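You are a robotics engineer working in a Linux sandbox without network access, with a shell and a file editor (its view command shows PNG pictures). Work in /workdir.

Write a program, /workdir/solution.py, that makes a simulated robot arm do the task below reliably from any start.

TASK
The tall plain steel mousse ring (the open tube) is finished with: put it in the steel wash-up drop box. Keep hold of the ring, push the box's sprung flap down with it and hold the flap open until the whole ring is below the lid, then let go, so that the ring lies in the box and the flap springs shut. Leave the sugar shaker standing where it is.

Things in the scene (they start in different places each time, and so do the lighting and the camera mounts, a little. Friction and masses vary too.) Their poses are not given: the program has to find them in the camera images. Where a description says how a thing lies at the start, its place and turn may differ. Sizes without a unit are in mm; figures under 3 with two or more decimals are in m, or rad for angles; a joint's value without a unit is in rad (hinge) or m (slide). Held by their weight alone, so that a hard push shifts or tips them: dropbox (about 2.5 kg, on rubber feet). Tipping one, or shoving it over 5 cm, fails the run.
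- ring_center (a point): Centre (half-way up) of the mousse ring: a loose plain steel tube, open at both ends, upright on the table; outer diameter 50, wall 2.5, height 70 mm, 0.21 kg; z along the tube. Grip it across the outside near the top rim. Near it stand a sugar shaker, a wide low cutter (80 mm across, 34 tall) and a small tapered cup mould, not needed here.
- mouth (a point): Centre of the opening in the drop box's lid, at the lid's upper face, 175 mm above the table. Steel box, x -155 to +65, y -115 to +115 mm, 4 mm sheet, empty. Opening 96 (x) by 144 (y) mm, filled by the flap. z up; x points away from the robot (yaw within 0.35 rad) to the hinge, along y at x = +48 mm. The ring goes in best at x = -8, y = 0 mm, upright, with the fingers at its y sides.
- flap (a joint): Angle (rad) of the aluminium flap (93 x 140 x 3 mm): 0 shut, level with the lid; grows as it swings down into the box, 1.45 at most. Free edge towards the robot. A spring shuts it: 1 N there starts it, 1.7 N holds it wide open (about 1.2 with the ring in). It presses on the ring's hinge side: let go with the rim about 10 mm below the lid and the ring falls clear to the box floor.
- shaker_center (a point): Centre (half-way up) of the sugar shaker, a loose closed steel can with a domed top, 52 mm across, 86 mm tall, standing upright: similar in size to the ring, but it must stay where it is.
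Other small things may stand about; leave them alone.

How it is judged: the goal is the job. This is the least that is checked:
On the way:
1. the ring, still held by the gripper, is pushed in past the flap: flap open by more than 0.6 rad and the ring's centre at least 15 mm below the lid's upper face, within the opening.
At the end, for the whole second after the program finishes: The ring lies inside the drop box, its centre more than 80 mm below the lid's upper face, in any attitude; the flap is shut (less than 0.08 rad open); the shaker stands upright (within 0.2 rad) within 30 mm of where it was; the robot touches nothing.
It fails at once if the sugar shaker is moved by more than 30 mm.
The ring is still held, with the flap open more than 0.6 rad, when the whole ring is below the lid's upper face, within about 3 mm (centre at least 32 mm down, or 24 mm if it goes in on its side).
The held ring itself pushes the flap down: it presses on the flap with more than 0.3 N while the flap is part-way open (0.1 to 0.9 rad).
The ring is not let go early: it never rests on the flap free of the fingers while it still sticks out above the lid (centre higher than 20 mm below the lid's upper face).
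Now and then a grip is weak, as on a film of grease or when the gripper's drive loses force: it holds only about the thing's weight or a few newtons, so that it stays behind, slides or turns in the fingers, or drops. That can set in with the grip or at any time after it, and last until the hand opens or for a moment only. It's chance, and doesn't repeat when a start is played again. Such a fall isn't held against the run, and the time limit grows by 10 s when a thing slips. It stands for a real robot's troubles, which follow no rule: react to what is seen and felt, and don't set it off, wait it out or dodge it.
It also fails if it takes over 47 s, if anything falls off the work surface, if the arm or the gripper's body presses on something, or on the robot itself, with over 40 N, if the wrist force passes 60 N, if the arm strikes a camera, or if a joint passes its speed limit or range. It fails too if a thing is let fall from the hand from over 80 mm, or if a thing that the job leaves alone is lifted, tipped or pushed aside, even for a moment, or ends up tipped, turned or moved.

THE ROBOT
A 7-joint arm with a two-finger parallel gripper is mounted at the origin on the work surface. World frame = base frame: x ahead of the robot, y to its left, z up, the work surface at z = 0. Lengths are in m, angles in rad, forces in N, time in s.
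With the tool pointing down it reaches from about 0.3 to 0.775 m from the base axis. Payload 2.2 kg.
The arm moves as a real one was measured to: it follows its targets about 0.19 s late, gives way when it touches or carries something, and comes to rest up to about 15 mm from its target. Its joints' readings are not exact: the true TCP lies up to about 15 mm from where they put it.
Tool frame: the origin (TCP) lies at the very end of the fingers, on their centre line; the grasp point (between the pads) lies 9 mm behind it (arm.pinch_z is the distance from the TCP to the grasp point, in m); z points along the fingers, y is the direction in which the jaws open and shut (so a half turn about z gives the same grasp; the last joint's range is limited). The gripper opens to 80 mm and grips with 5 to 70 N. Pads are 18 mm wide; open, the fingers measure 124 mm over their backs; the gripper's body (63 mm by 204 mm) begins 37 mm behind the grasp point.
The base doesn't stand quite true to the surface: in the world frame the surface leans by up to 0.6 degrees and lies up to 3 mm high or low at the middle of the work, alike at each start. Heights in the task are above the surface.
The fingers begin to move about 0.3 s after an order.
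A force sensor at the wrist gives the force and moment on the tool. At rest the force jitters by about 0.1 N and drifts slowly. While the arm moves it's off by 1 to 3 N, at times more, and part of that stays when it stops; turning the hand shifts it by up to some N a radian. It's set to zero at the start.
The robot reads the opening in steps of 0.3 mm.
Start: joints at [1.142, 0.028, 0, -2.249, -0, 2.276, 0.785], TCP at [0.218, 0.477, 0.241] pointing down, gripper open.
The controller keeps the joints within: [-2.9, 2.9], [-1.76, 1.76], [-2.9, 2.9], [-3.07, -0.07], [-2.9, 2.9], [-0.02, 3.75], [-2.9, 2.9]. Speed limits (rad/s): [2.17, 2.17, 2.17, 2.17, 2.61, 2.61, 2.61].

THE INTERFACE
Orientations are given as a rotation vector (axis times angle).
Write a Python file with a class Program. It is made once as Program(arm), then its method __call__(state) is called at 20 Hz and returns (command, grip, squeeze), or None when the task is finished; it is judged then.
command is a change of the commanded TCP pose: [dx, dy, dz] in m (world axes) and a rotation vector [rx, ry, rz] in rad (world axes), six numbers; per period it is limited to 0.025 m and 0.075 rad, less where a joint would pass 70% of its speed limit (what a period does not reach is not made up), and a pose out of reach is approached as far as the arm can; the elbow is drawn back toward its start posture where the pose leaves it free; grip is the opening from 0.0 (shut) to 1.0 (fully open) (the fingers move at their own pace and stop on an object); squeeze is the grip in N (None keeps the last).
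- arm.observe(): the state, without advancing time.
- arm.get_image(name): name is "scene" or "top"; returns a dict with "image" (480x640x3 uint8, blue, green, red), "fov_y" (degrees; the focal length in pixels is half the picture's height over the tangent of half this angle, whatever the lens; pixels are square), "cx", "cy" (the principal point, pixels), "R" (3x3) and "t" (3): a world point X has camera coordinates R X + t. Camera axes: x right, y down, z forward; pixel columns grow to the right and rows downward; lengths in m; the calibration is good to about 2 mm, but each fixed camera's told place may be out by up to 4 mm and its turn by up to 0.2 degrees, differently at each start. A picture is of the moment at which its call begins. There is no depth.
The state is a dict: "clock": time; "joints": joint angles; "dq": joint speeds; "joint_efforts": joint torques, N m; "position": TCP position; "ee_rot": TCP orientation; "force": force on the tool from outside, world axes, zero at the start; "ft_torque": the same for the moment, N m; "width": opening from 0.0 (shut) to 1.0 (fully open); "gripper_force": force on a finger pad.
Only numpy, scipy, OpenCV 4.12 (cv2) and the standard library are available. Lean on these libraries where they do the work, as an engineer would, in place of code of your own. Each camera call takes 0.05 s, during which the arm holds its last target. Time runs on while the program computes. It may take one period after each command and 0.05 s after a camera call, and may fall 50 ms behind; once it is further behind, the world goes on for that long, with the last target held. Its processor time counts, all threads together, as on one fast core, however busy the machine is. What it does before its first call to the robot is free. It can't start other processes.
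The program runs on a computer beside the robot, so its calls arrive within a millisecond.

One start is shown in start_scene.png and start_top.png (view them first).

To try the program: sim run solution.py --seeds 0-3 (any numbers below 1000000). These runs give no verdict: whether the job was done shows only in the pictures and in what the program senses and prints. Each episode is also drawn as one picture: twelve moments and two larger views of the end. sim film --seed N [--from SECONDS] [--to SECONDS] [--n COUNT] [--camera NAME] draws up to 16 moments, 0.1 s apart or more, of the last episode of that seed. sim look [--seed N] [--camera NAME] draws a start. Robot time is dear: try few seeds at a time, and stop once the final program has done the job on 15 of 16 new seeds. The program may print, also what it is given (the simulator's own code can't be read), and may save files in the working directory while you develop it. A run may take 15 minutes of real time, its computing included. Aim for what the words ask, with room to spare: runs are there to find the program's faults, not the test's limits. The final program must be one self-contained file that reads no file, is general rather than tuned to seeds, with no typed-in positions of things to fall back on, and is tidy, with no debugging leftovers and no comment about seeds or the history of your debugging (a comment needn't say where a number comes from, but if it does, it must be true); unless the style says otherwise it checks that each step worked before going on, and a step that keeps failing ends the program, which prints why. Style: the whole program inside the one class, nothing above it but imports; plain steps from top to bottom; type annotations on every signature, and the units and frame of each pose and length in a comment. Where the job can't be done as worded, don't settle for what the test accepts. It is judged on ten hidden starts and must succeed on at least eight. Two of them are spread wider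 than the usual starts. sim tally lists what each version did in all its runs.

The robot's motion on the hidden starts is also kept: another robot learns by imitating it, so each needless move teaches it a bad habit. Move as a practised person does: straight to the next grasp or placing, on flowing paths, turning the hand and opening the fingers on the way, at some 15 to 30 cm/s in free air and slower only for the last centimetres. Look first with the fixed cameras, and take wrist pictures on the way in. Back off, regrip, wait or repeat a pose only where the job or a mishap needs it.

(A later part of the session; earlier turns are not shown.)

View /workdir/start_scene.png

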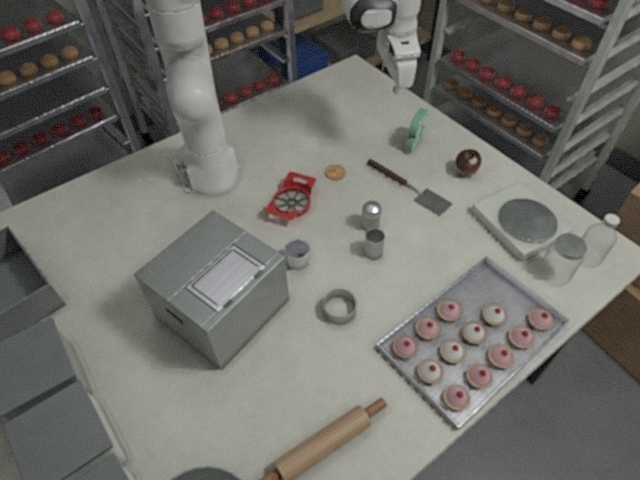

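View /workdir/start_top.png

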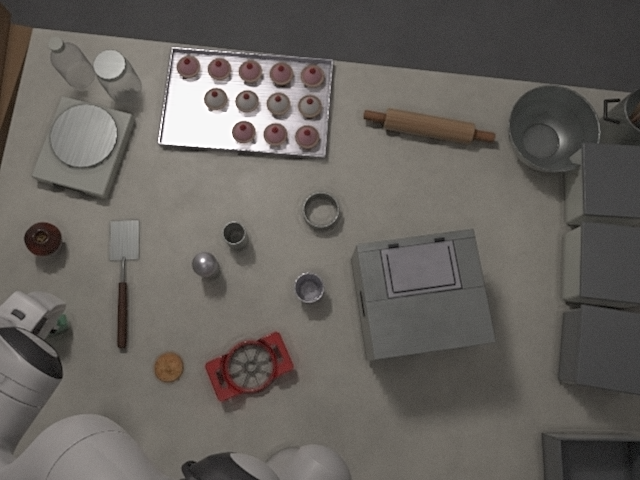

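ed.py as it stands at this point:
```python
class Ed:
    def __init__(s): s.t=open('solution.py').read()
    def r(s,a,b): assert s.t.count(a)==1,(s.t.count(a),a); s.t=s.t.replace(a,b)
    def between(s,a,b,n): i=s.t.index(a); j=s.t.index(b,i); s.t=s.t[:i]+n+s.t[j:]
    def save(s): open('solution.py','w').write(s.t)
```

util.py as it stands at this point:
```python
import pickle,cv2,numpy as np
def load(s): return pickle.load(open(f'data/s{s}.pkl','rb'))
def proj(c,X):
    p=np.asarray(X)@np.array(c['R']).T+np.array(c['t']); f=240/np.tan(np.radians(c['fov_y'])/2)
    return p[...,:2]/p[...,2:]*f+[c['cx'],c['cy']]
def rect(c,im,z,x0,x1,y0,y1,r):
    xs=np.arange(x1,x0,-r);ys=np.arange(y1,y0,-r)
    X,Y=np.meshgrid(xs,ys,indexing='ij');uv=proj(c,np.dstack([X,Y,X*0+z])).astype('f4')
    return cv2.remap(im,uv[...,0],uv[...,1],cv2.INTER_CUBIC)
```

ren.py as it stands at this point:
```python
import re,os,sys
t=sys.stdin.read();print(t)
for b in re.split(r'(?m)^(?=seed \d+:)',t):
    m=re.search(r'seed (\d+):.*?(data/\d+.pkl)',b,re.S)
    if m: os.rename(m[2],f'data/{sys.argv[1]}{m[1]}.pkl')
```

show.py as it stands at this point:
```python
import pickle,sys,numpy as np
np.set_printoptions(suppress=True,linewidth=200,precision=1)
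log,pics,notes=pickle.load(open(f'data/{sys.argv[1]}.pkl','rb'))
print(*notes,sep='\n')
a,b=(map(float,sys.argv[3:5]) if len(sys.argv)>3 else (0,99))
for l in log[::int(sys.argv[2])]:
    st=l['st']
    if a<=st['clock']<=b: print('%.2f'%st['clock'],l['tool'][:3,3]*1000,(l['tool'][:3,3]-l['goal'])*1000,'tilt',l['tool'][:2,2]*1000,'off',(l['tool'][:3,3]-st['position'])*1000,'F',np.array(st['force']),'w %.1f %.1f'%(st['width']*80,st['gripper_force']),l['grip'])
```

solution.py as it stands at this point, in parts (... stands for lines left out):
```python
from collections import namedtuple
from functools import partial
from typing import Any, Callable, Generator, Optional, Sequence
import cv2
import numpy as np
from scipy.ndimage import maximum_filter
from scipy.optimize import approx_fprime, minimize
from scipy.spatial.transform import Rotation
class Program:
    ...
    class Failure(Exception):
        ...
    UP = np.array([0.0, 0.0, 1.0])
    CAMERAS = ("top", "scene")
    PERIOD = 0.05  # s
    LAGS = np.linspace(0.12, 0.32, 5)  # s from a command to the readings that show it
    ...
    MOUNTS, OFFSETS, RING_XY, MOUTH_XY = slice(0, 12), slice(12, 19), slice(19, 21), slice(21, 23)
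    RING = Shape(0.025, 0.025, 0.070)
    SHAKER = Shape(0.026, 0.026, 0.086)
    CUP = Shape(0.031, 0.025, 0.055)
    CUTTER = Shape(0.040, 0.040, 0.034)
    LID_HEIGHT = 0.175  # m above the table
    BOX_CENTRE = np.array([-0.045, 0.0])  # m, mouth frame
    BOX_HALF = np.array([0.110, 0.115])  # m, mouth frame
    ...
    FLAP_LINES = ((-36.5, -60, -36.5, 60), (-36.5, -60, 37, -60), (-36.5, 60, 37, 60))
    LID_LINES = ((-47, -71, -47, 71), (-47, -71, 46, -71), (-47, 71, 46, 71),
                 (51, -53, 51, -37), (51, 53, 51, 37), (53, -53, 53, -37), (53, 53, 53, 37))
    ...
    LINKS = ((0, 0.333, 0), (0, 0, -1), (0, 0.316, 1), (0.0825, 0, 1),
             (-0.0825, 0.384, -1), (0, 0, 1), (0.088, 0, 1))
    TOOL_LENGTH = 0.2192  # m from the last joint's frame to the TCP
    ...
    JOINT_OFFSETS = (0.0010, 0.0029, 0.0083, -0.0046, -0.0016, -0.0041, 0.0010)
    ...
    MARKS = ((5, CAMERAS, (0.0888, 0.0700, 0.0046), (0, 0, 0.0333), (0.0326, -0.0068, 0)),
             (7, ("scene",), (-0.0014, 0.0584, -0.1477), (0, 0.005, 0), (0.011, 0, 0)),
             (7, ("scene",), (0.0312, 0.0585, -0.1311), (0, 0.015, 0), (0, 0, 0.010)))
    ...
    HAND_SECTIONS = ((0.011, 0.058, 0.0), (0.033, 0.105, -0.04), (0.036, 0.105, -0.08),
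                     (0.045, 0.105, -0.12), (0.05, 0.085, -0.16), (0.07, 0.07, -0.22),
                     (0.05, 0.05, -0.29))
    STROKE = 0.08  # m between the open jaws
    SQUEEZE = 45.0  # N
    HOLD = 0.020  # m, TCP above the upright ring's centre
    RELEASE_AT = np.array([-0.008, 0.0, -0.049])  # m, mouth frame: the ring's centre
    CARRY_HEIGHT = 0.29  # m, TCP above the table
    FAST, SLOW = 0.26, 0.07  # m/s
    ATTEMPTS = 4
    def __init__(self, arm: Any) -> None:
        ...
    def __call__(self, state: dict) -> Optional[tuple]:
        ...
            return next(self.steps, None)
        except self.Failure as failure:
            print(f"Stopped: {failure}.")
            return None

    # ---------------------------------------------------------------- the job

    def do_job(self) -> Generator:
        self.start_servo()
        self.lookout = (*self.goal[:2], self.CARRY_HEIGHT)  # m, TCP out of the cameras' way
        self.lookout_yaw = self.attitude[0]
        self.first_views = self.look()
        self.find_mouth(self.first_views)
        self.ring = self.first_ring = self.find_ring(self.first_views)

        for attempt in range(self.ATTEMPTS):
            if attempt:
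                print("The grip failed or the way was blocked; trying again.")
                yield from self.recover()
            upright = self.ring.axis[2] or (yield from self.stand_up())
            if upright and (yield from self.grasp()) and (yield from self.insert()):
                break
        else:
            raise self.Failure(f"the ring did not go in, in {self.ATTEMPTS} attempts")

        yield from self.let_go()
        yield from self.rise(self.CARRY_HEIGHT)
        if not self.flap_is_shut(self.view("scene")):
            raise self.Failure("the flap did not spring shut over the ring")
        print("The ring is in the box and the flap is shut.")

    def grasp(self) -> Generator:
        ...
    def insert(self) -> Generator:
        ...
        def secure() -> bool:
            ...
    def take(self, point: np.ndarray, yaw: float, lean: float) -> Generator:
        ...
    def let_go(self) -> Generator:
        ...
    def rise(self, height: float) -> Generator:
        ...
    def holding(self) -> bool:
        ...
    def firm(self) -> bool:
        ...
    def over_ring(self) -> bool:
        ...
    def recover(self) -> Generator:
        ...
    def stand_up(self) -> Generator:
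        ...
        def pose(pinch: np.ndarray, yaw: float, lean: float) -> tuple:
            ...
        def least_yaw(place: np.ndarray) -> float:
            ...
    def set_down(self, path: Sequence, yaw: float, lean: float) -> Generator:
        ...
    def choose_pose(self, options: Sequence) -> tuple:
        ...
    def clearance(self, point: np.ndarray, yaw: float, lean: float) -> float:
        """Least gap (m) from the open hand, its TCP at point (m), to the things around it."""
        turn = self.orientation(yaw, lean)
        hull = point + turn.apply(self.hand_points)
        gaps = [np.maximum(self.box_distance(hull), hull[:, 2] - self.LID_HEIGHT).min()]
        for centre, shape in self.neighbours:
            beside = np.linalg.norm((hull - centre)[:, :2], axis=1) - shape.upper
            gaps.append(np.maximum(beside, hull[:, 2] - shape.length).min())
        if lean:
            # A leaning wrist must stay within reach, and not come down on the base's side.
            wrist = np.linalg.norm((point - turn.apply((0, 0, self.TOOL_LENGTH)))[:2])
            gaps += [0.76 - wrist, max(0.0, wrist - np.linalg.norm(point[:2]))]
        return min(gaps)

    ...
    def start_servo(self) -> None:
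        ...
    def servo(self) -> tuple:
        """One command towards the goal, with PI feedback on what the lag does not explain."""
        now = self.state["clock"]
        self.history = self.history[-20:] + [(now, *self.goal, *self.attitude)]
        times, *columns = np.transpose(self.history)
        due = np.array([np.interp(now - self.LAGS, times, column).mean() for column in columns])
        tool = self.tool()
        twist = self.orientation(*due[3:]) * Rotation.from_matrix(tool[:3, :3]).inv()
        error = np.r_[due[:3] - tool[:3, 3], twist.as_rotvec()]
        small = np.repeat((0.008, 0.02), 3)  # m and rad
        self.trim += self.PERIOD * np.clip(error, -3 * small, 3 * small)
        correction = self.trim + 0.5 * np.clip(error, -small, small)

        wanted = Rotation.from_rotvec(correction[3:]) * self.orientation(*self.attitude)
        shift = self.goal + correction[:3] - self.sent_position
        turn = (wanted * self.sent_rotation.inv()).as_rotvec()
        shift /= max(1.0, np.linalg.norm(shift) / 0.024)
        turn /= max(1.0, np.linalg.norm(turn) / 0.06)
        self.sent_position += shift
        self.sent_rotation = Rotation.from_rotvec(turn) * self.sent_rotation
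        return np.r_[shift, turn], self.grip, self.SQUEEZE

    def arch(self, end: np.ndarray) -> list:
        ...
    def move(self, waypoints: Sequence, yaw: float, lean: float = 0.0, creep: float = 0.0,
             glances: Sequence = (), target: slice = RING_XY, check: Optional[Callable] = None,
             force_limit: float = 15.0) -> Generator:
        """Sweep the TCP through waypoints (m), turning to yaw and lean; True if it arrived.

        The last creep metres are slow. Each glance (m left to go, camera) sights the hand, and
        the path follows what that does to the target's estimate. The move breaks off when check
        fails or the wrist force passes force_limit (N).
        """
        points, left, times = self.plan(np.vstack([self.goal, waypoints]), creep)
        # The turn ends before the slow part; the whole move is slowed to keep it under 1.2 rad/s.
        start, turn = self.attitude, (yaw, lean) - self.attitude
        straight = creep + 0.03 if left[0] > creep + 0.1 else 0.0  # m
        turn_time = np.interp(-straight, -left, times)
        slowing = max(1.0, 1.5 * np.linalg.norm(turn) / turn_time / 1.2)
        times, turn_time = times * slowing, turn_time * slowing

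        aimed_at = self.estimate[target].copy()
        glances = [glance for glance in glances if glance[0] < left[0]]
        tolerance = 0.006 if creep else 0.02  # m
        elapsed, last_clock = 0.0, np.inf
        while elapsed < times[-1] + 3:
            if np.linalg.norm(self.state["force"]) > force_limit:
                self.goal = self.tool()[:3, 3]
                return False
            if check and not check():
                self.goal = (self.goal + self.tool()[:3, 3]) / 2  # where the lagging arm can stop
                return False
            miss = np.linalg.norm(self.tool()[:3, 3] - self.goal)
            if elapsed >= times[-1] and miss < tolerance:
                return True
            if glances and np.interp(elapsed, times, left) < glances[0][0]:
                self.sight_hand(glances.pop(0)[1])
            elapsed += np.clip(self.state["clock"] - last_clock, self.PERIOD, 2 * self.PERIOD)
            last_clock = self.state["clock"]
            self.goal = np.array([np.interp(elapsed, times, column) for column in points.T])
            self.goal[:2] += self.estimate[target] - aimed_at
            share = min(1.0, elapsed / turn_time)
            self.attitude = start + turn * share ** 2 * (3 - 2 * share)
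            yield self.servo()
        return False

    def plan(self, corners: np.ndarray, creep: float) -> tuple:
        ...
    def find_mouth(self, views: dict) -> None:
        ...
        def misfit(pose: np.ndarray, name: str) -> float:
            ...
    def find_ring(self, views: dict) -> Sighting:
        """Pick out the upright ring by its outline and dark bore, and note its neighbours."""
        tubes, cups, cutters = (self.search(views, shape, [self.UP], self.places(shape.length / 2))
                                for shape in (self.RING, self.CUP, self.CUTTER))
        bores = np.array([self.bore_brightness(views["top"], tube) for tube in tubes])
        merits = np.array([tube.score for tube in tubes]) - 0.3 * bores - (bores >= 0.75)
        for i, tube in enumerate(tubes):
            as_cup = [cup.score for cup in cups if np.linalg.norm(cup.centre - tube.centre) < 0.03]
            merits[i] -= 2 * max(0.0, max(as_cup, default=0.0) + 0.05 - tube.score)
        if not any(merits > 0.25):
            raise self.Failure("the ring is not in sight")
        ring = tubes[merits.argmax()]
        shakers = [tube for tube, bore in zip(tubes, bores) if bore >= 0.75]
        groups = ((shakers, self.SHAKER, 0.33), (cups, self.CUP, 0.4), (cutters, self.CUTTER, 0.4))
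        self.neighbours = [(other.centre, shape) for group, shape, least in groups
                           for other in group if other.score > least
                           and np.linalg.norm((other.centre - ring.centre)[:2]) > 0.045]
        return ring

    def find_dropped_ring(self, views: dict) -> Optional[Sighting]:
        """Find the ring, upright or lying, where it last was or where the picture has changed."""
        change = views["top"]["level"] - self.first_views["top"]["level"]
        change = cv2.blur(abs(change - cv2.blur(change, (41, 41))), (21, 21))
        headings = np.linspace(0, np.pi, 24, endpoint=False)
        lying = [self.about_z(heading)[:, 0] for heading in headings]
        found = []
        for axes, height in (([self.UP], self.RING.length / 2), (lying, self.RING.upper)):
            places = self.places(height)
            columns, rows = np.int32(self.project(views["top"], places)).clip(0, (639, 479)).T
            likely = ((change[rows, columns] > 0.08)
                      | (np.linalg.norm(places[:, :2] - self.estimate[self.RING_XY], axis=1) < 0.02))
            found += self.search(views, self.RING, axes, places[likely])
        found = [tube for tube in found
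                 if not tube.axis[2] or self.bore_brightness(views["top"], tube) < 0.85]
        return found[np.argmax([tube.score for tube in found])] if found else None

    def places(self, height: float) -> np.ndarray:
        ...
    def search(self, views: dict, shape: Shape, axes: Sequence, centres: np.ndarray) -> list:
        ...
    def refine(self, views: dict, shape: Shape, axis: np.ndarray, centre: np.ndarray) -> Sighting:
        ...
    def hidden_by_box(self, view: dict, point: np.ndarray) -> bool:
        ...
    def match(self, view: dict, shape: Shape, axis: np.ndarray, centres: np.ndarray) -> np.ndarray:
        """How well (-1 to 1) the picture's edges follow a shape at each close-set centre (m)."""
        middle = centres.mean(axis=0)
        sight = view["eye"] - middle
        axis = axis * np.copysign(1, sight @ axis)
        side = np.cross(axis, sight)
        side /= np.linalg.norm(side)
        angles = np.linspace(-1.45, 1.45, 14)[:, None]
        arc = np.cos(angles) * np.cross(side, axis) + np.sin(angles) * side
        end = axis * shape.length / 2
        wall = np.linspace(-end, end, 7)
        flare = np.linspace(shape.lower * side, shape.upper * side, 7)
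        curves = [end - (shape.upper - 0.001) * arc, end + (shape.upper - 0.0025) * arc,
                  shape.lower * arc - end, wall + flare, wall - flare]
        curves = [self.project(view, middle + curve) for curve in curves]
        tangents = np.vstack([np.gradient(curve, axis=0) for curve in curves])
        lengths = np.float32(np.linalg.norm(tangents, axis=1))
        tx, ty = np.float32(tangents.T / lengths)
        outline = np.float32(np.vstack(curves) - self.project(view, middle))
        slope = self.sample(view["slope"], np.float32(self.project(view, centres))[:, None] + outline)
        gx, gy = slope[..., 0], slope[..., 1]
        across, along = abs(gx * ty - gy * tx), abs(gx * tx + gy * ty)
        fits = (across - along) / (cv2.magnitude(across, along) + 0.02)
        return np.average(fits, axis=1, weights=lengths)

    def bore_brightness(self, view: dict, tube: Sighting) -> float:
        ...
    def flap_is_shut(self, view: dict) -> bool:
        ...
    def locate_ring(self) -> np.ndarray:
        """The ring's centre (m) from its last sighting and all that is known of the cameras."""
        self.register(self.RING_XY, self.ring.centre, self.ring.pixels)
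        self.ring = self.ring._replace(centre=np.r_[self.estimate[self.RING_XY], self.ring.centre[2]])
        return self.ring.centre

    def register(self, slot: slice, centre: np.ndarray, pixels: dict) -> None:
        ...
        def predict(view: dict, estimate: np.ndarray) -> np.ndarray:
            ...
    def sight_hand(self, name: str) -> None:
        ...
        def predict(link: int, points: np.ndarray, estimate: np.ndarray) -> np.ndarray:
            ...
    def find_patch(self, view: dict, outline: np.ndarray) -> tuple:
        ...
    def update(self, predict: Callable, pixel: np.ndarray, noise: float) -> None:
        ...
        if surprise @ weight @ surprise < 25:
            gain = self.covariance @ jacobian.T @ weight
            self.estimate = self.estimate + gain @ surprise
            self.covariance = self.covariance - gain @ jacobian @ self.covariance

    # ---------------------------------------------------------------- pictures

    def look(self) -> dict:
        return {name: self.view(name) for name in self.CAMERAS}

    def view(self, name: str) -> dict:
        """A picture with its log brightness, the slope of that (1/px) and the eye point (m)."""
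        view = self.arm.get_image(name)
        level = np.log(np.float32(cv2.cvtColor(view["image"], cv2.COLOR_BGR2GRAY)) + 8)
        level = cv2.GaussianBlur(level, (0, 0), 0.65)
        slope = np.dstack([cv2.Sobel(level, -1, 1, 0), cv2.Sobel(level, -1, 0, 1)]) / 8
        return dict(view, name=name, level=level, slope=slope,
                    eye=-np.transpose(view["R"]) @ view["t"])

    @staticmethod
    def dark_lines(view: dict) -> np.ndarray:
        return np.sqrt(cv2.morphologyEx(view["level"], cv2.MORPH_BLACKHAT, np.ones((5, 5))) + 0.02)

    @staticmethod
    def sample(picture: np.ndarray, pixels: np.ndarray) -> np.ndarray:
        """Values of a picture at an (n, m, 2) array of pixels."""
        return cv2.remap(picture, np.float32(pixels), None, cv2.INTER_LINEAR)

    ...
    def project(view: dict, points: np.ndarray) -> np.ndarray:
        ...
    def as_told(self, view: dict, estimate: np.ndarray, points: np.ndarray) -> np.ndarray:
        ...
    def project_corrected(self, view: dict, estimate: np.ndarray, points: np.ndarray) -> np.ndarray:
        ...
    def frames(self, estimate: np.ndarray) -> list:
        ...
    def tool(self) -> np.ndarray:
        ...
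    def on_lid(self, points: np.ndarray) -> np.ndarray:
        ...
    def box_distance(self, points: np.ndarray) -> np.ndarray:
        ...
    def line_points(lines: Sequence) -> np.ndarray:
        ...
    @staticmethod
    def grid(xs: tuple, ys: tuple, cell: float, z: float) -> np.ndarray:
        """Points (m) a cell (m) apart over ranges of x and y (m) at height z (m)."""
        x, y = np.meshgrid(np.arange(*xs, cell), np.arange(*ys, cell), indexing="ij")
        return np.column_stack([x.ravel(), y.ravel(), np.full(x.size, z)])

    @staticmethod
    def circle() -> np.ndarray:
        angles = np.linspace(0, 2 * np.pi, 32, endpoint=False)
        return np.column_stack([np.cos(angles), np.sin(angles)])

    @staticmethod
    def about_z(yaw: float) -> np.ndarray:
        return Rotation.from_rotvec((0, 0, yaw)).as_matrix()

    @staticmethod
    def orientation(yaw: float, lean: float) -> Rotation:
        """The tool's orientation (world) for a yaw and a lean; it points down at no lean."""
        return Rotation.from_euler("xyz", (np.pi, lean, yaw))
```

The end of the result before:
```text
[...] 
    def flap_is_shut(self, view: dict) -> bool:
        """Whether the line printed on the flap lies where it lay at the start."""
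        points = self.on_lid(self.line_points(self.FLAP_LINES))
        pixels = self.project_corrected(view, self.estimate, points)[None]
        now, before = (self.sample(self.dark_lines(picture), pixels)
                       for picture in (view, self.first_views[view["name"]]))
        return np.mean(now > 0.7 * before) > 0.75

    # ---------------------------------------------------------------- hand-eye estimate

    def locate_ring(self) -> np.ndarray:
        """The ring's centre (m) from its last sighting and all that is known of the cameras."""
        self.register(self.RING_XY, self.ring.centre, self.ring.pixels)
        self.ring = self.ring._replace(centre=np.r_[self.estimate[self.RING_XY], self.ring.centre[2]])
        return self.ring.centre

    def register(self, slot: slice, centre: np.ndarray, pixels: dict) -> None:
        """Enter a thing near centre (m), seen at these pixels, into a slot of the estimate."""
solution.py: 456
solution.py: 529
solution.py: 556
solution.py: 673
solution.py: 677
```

```bash
cd /workdir; python3 - <<'E'
from ed import *
e=Ed()
e.between('        # The turn ends before','        aimed_at =','''        # On a long move the hand turns only once a held ring is lifted clear, and is done before
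        # the slow part. The whole move is slowed as needed to keep the turn under 1.2 rad/s.
        start, turn = self.attitude, (yaw, lean) - self.attitude
        span = np.array([left[0], 0.0])  # m left to go when the turn begins and ends
        if left[0] > creep + 0.2:
            span += (-0.07 if self.holding() else 0.0, creep + 0.03)
        times *= max(1.0, 1.5 * np.linalg.norm(turn) / np.ptp(np.interp(-span, -left, times)) / 1.2)
        turn_times = np.interp(-span, -left, times)

''')
e.r('share = min(1.0, elapsed / turn_time)','share = np.interp(elapsed, turn_times, (0.0, 1.0))')
e.between('            likely = ((change','        found = [tube','''            near_last = np.linalg.norm((places - self.ring.centre)[:, :2], axis=1) < 0.02
            likely = near_last | (change[rows, columns] > 0.08)
            if likely.any():
                found += self.search(views, self.RING, axes, places[likely])
''')
e.r('''        slope = self.sample(view["slope"], np.float32(self.project(view, centres))[:, None] + outline)
''','''        anchors = np.float32(self.project(view, centres))
        slope = self.sample(view["slope"], anchors[:, None] + outline)
''')
e.r('''        self.ring = self.ring._replace(centre=np.r_[self.estimate[self.RING_XY], self.ring.centre[2]])
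        return self.ring.centre''','''        centre = np.r_[self.estimate[self.RING_XY], self.ring.centre[2]]
        self.ring = self.ring._replace(centre=centre)
        return centre''')
e.r('''    def do_job(self) -> Generator:
''','''    def do_job(self) -> Generator:
        """Look, grasp the ring, push it in, let go, withdraw and check the flap."""
''')
e.r('''    def look(self) -> dict:
''','''    def look(self) -> dict:
        """A view from each fixed camera, by name."""
''')
e.r('''    def dark_lines(view: dict) -> np.ndarray:
''','''    def dark_lines(view: dict) -> np.ndarray:
        """A picture that is high on thin dark lines, whatever the lighting."""
''')
e.r('''    def circle() -> np.ndarray:
''','''    def circle() -> np.ndarray:
        """Points round the unit circle."""
''')
e.r('''    def about_z(yaw: float) -> np.ndarray:
''','''    def about_z(yaw: float) -> np.ndarray:
        """The matrix of a turn (rad) about z."""
''')
e.r('''        curves = [end - (shape.upper''','''        # Both halves of the near rim, the visible half of the far rim, and the two sides (m).
        curves = [end - (shape.upper''')
e.r('''        merits = np.array([tube.score''','''        # The shaker's dome is bright where the ring is dark; the cup fits its own outline better.
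        merits = np.array([tube.score''')
e.r('and not come down on the base\'s side.','and is best not on the base\'s side.')
e.r('''        return np.r_[shift, turn], self.grip''','''        return np.r_[shift, turn], self.grip''')
e.save()
E
awk 'length>100{print FNR": "$0}' solution.py; python3 -m pyflakes solution.py 2>&1 | head -3
python3 - <<'E'
from util import *
from solution import Program as P
class A:
    def __init__(s,d): s.d=d
    def get_image(s,n): return s.d[n][2]
o=[]
for s in range(24):
    p=P(A(load(s)));v=p.first_views=p.look();p.find_mouth(v);r=p.find_ring(v)
    p.hidden_by_box=lambda view,c:view['name']=='scene' and np.linalg.norm(c-r.centre)<.15
    try:o.append(round(1000*np.linalg.norm(p.find_ring(v).centre-r.centre),1))
    except Exception as e:o.append(str(e))
print(*o)
E
cat solution.py tail.py > f_Z.py; echo "    JOINT_OFFSETS=(0,)*7" >> f_Z.py; sim run f_Z.py --seeds 18-19 | python3 ren.py Z | grep -v -e data/ -e printed -e drawn; python3 summ.py Z18 Z19; python3 show.py Z18 30
```

```text
683:         return points @ self.about_z(self.box_yaw).T + (*self.estimate[self.MOUTH_XY], self.LID_HEIGHT)
687:         local = (points[..., :2] - self.estimate[self.MOUTH_XY]) @ self.about_z(self.box_yaw)[:2, :2]
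1.1 3.9 2.1 1.4 1.1 1.1 1.6 2.1 1.8 3.9 1.8 0.7 1.1 2.0 0.5 2.8 0.5 1.1 1.6 1.0 2.5 2.1 1.1 0.0
seed 18: ran (10.9 s, 0.45 s of it while the program computed)
  peaks (forces smoothed over 0.04 s; joint_speed as a share of its limit): {'wrist_N': 3.65, 'joint_speed': 0.35}
    The ring is in the box and the flap is shut.
seed 19: ran (10.97 s, 0.42 s of it while the program computed)
  peaks (forces smoothed over 0.04 s; joint_speed as a share of its limit): {'wrist_N': 3.82, 'joint_speed': 0.35}
    The ring is in the box and the flap is shut.
2 run

Z18 grasp [439.2 180.3  53. ] [-0.1 -0.2] yaw 0.90 w [48.3 48.3] g [45.5 45.5] low 143.1 [-11.5  -1.3] [-5.6  0.4] T 9.6
Z19 grasp [478.5  55.7  52.6] [0.4 0.7] yaw -0.45 w [48.3 48.3] g [44.8 44.8] low 143.0 [-10.3  -1.2] [-3.7  2.3] T 9.6
(1.65, 'scene', array([ 1.2, -0.1]), 0.57)
(1.65, 'scene', array([-0.1, -0.6]), 0.64)
(1.9, 'top', array([-2.4,  2.1]), 0.77)
(2.15, 'scene', array([0.3, 0.4]), 0.56)
(2.15, 'scene', array([-0.2, -0.3]), 0.65)
(5.9, 'top', array([-1.8, -0.7]), 0.75)
(6.15, 'scene', array([1. , 0.3]), 0.63)
(6.15, 'scene', array([ 0.7, -0.3]), 0.67)
(6.15, 'scene', array([ 0.1, -0.9]), 0.66)
0.00 [219.  477.5 242. ] [-0.9  1.1  0.2] tilt [0.7 1.5] off [ 0. -0. -0.] F [0. 0. 0.] w 80.0 0.0 1.0
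2.20 [416.4 202.  183.3] [-20.5  18.4  36.3] tilt [6.2 1.8] off [-2.4  1.9 -1.8] F [ 0.5 -1.1  0.4] w 80.0 0.0 1.0
3.70 [439.2 180.   53.2] [-0.1 -0.5 -1.8] tilt [-3.3  0.7] off [-2.8  2.1 -1.8] F [-0.1 -0.2  0.2] w 69.1 0.0 0.0
5.20 [443.1 152.3 266.2] [ -1.   47.3 -20.7] tilt [ 5.2 11.1] off [-1.8  2.3 -1.9] F [ 0.2  0.4 -1.5] w 48.3 45.5 0.0
6.80 [ 458.2 -205.3  240.2] [-4.6  0.3 15.1] tilt [-15.3  -6.9] off [-0.1  5.8 -3.3] F [ 0.4  0.2 -2.9] w 48.3 45.5 0.0
8.30 [ 461.4 -205.6  143.5] [-1.4  0.1 -2.5] tilt [-11.7   0.7] off [-0.6  6.1 -3.2] F [-1.   0.5 -1.4] w 48.3 45.5 0.85
```

```bash
cd /workdir; python3 - <<'E'
from ed import *
e=Ed()
e.r('''        return points @ self.about_z(self.box_yaw).T + (*self.estimate[self.MOUTH_XY], self.LID_HEIGHT)''','''        mouth = np.r_[self.estimate[self.MOUTH_XY], self.LID_HEIGHT]
        return mouth + points @ self.about_z(self.box_yaw).T''')
e.r('''        local = (points[..., :2] - self.estimate[self.MOUTH_XY]) @ self.about_z(self.box_yaw)[:2, :2]''','''        from_mouth = points[..., :2] - self.estimate[self.MOUTH_XY]
        local = from_mouth @ self.about_z(self.box_yaw)[:2, :2]''')
e.save()
E
sim run solution.py --seeds 1000-1015 | grep -v -e printed -e drawn; sim tally | tail -2; python3 - <<'E'
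import cv2,glob,numpy as np
I=[cv2.imread(glob.glob(f'pics/film_*_{s}.png')[0]) for s in range(1000,1016)]
T=[cv2.resize(i[675:,600:],(500,375),interpolation=3) for i in I]
cv2.imwrite('pics/z.png',np.vstack([np.hstack(T[i:i+4]) for i in range(0,16,4)]))
T=[np.hstack([i[225:450,600:],i[450:675,:300]]) for i in I]
cv2.imwrite('pics/z2.png',np.vstack([np.hstack(T[i:i+2]) for i in range(0,16,2)]))
E
```

View /workdir/pics/z.png

View /workdir/pics/z2.png

```text
seed 1000: ran (11.32 s, 0.47 s of it while the program computed)
  peaks (forces smoothed over 0.04 s; joint_speed as a share of its limit): {'wrist_N': 3.36, 'joint_speed': 0.32}
    The ring is in the box and the flap is shut.
seed 1001: ran (11.19 s, 0.49 s of it while the program computed)
  peaks (forces smoothed over 0.04 s; joint_speed as a share of its limit): {'wrist_N': 3.89, 'joint_speed': 0.37}
    The ring is in the box and the flap is shut.
seed 1002: ran (12.52 s, 0.42 s of it while the program computed)
  peaks (forces smoothed over 0.04 s; joint_speed as a share of its limit): {'wrist_N': 4.12, 'joint_speed': 0.36}
    The grip failed or the way was blocked; trying again.
    The ring is in the box and the flap is shut.
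seed 1003: ran (11.45 s, 0.45 s of it while the program computed)
  peaks (forces smoothed over 0.04 s; joint_speed as a share of its limit): {'wrist_N': 3.55, 'joint_speed': 0.3}
    The ring is in the box and the flap is shut.
seed 1004: ran (12.96 s, 0.41 s of it while the program computed)
  peaks (forces smoothed over 0.04 s; joint_speed as a share of its limit): {'wrist_N': 3.91, 'joint_speed': 0.27}
    The grip failed or the way was blocked; trying again.
    The ring is in the box and the flap is shut.
seed 1005: ran (11.13 s, 0.43 s of it while the program computed)
  peaks (forces smoothed over 0.04 s; joint_speed as a share of its limit): {'wrist_N': 4.23, 'joint_speed': 0.32}
    The ring is in the box and the flap is shut.
seed 1006: ran (11.21 s, 0.41 s of it while the program computed)
  peaks (forces smoothed over 0.04 s; joint_speed as a share of its limit): {'wrist_N': 3.42, 'joint_speed': 0.38}
    The ring is in the box and the flap is shut.
seed 1007: ran (10.97 s, 0.37 s of it while the program computed)
  peaks (forces smoothed over 0.04 s; joint_speed as a share of its limit): {'wrist_N': 4.09, 'joint_speed': 0.33}
    The ring is in the box and the flap is shut.
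seed 1008: ran (11.37 s, 0.47 s of it while the program computed)
  peaks (forces smoothed over 0.04 s; joint_speed as a share of its limit): {'wrist_N': 4.23, 'joint_speed': 0.29}
    The ring is in the box and the flap is shut.
seed 1009: ran (11.32 s, 0.47 s of it while the program computed)
  peaks (forces smoothed over 0.04 s; joint_speed as a share of its limit): {'wrist_N': 4.0, 'joint_speed': 0.27}
    The ring is in the box and the flap is shut.
seed 1010: ran (11.45 s, 0.45 s of it while the program computed)
  peaks (forces smoothed over 0.04 s; joint_speed as a share of its limit): {'wrist_N': 6.19, 'joint_speed': 0.39}
    The ring is in the box and the flap is shut.
seed 1011: ran (11.35 s, 0.4 s of it while the program computed)
  peaks (forces smoothed over 0.04 s; joint_speed as a share of its limit): {'wrist_N': 3.52, 'joint_speed': 0.26}
    The ring is in the box and the flap is shut.
seed 1012: ran (11.02 s, 0.38 s of it while the program computed)
  peaks (forces smoothed over 0.04 s; joint_speed as a share of its limit): {'wrist_N': 3.61, 'joint_speed': 0.32}
    The ring is in the box and the flap is shut.
seed 1013: ran (11.0 s, 0.4 s of it while the program computed)
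  peaks (forces smoothed over 0.04 s; joint_speed as a share of its limit): {'wrist_N': 4.1, 'joint_speed': 0.31}
    The ring is in the box and the flap is shut.
seed 1014: ran (14.12 s, 0.47 s of it while the program computed)
  peaks (forces smoothed over 0.04 s; joint_speed as a share of its limit): {'wrist_N': 3.81, 'joint_speed': 0.31}
    The grip failed or the way was blocked; trying again.
    The grip failed or the way was blocked; trying again.
    The ring is in the box and the flap is shut.
seed 1015: ran (11.1 s, 0.4 s of it while the program computed)
  peaks (forces smoothed over 0.04 s; joint_speed as a share of its limit): {'wrist_N': 4.24, 'joint_speed': 0.34}
    The ring is in the box and the flap is shut.
16 run
version 27, f_Z.py: 2 runs, on seeds 18-19; peak wrist force 4 N, highest fall 57 mm, largest shift of a thing to be left alone 0 mm
version 28, solution.py as it stands: 16 runs, on seeds 1000-1015; peak wrist force 6 N, highest fall 55 mm, largest shift of a thing to be left alone 0 mm
```

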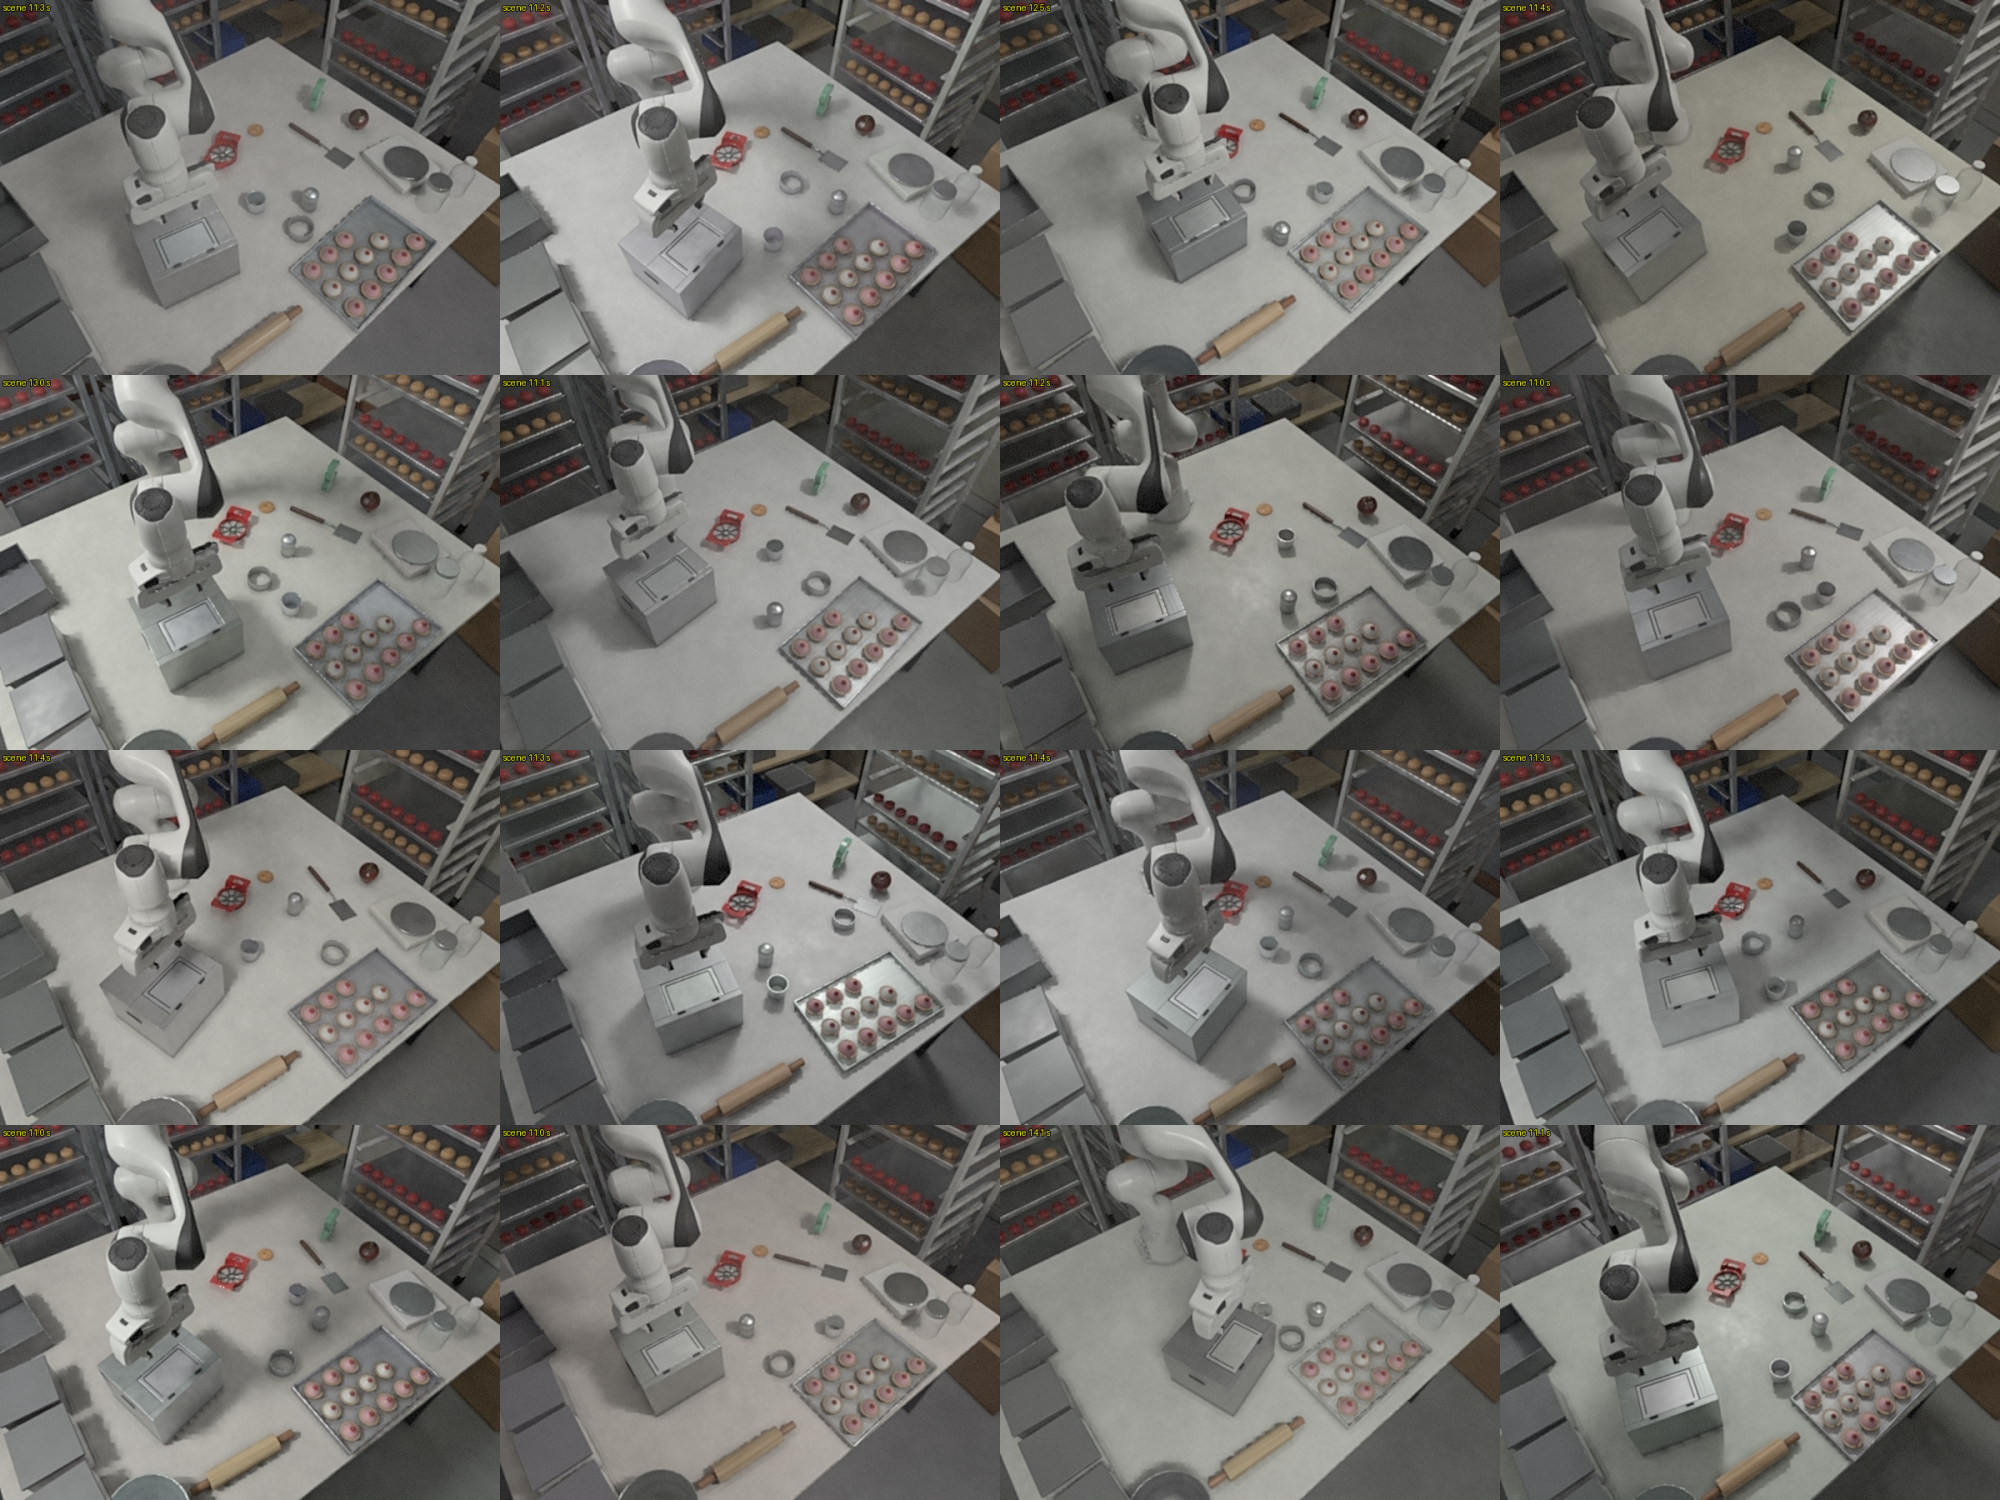

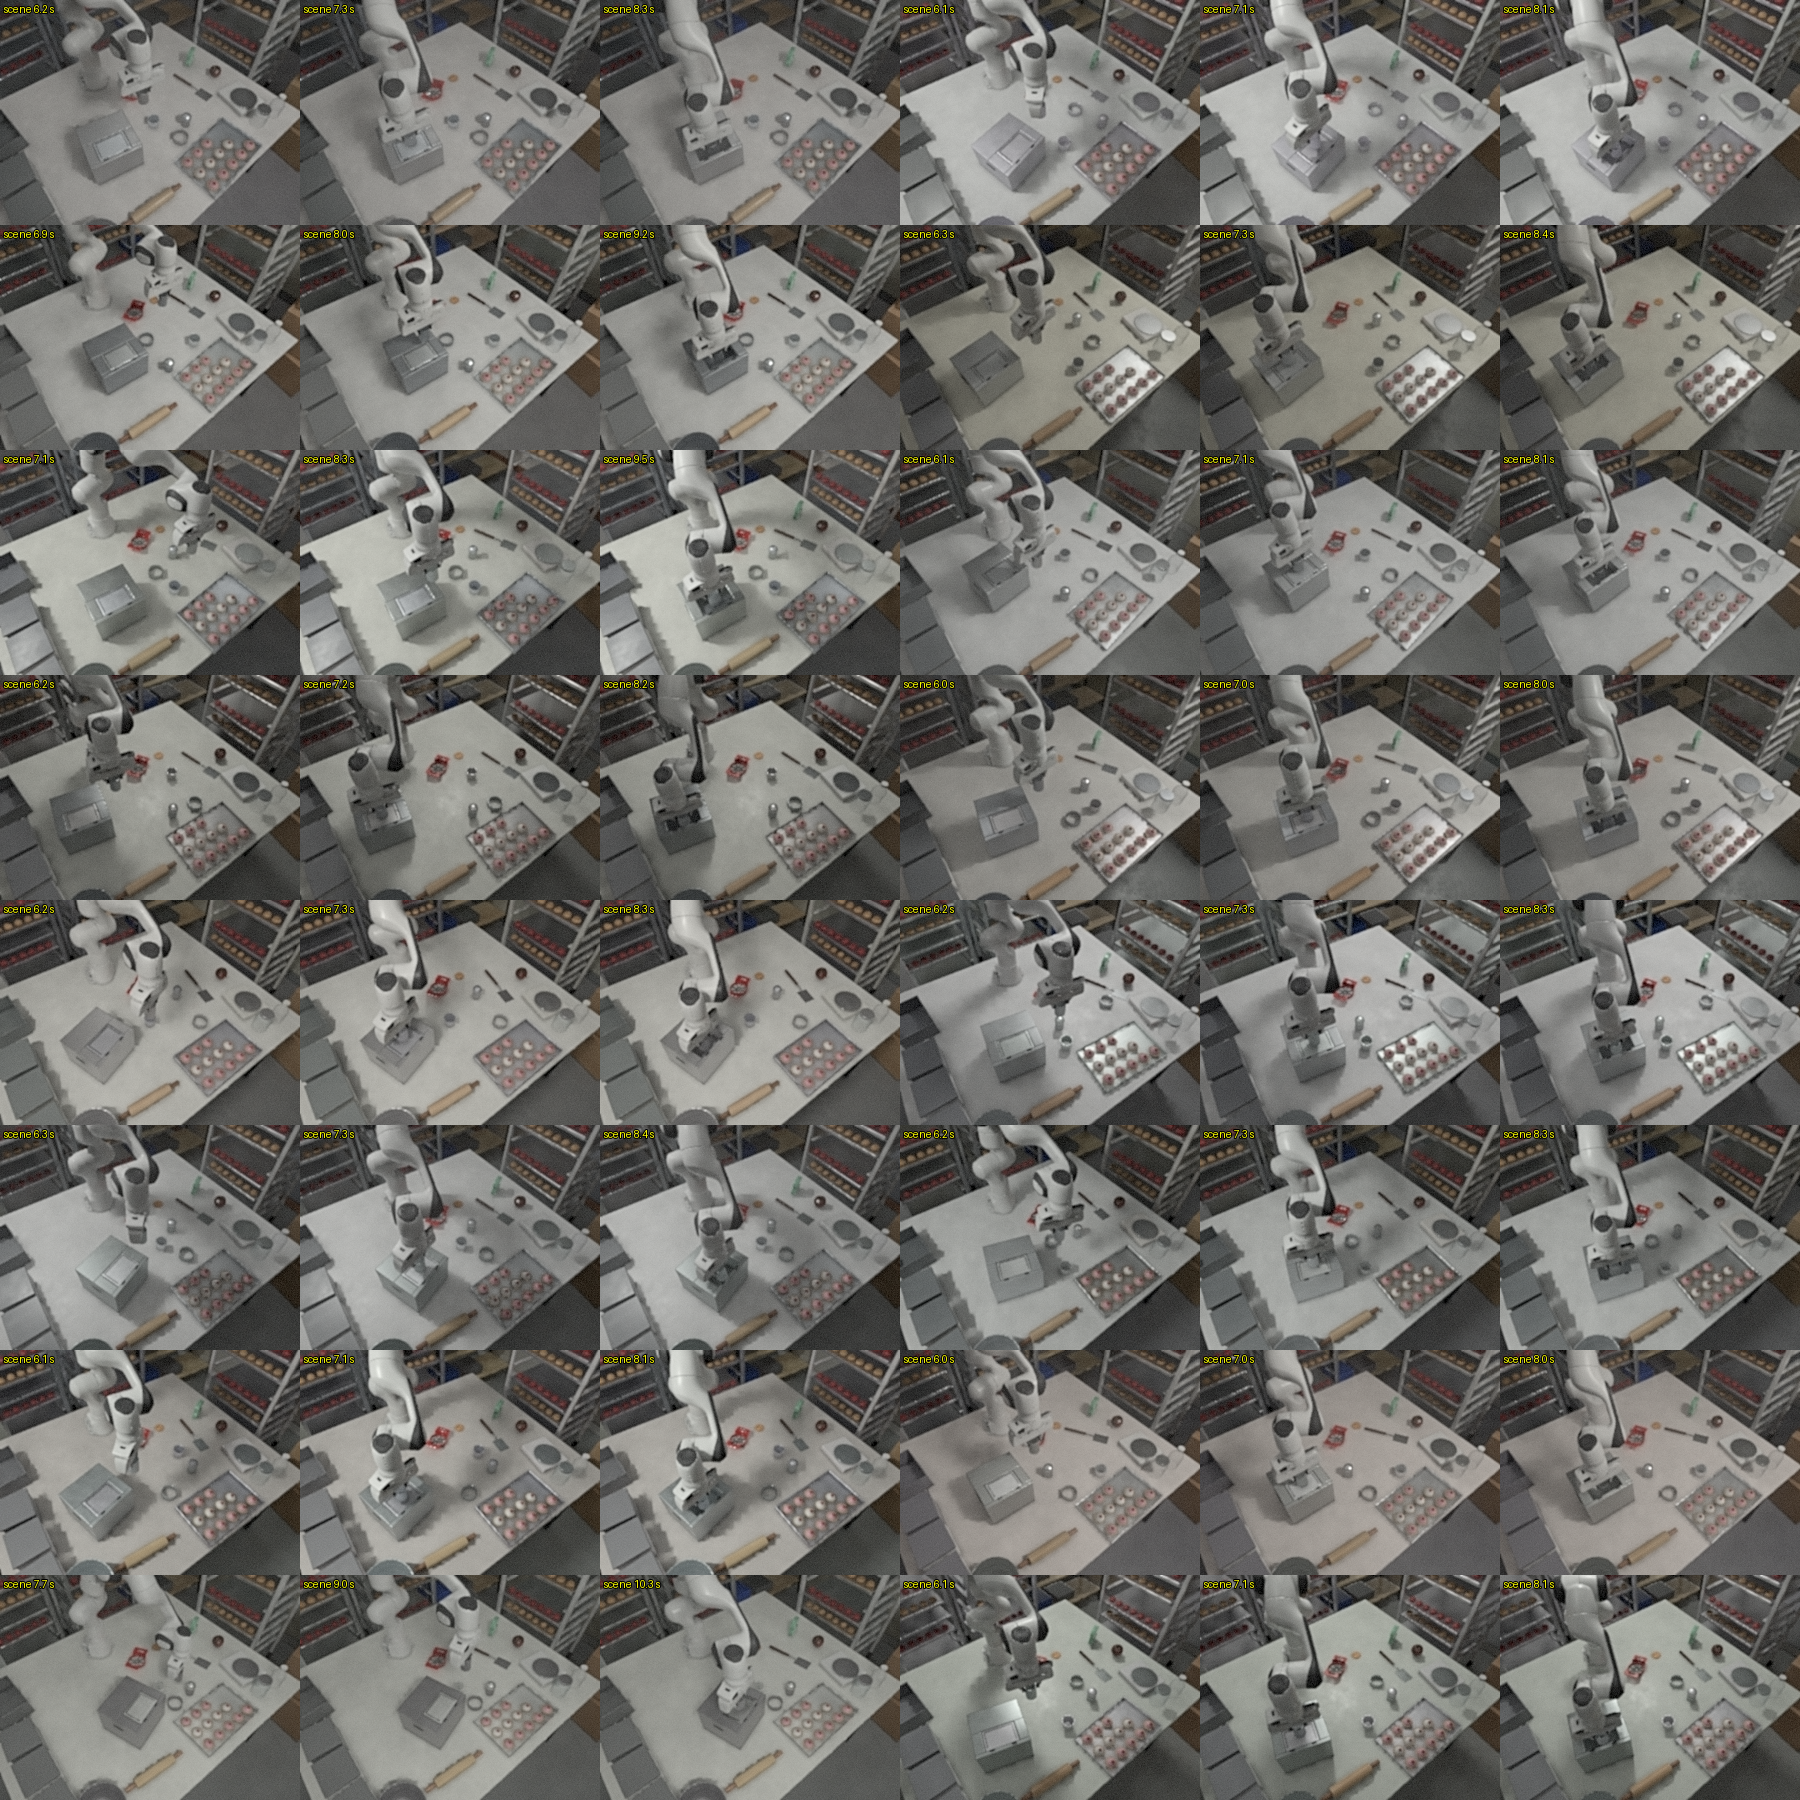

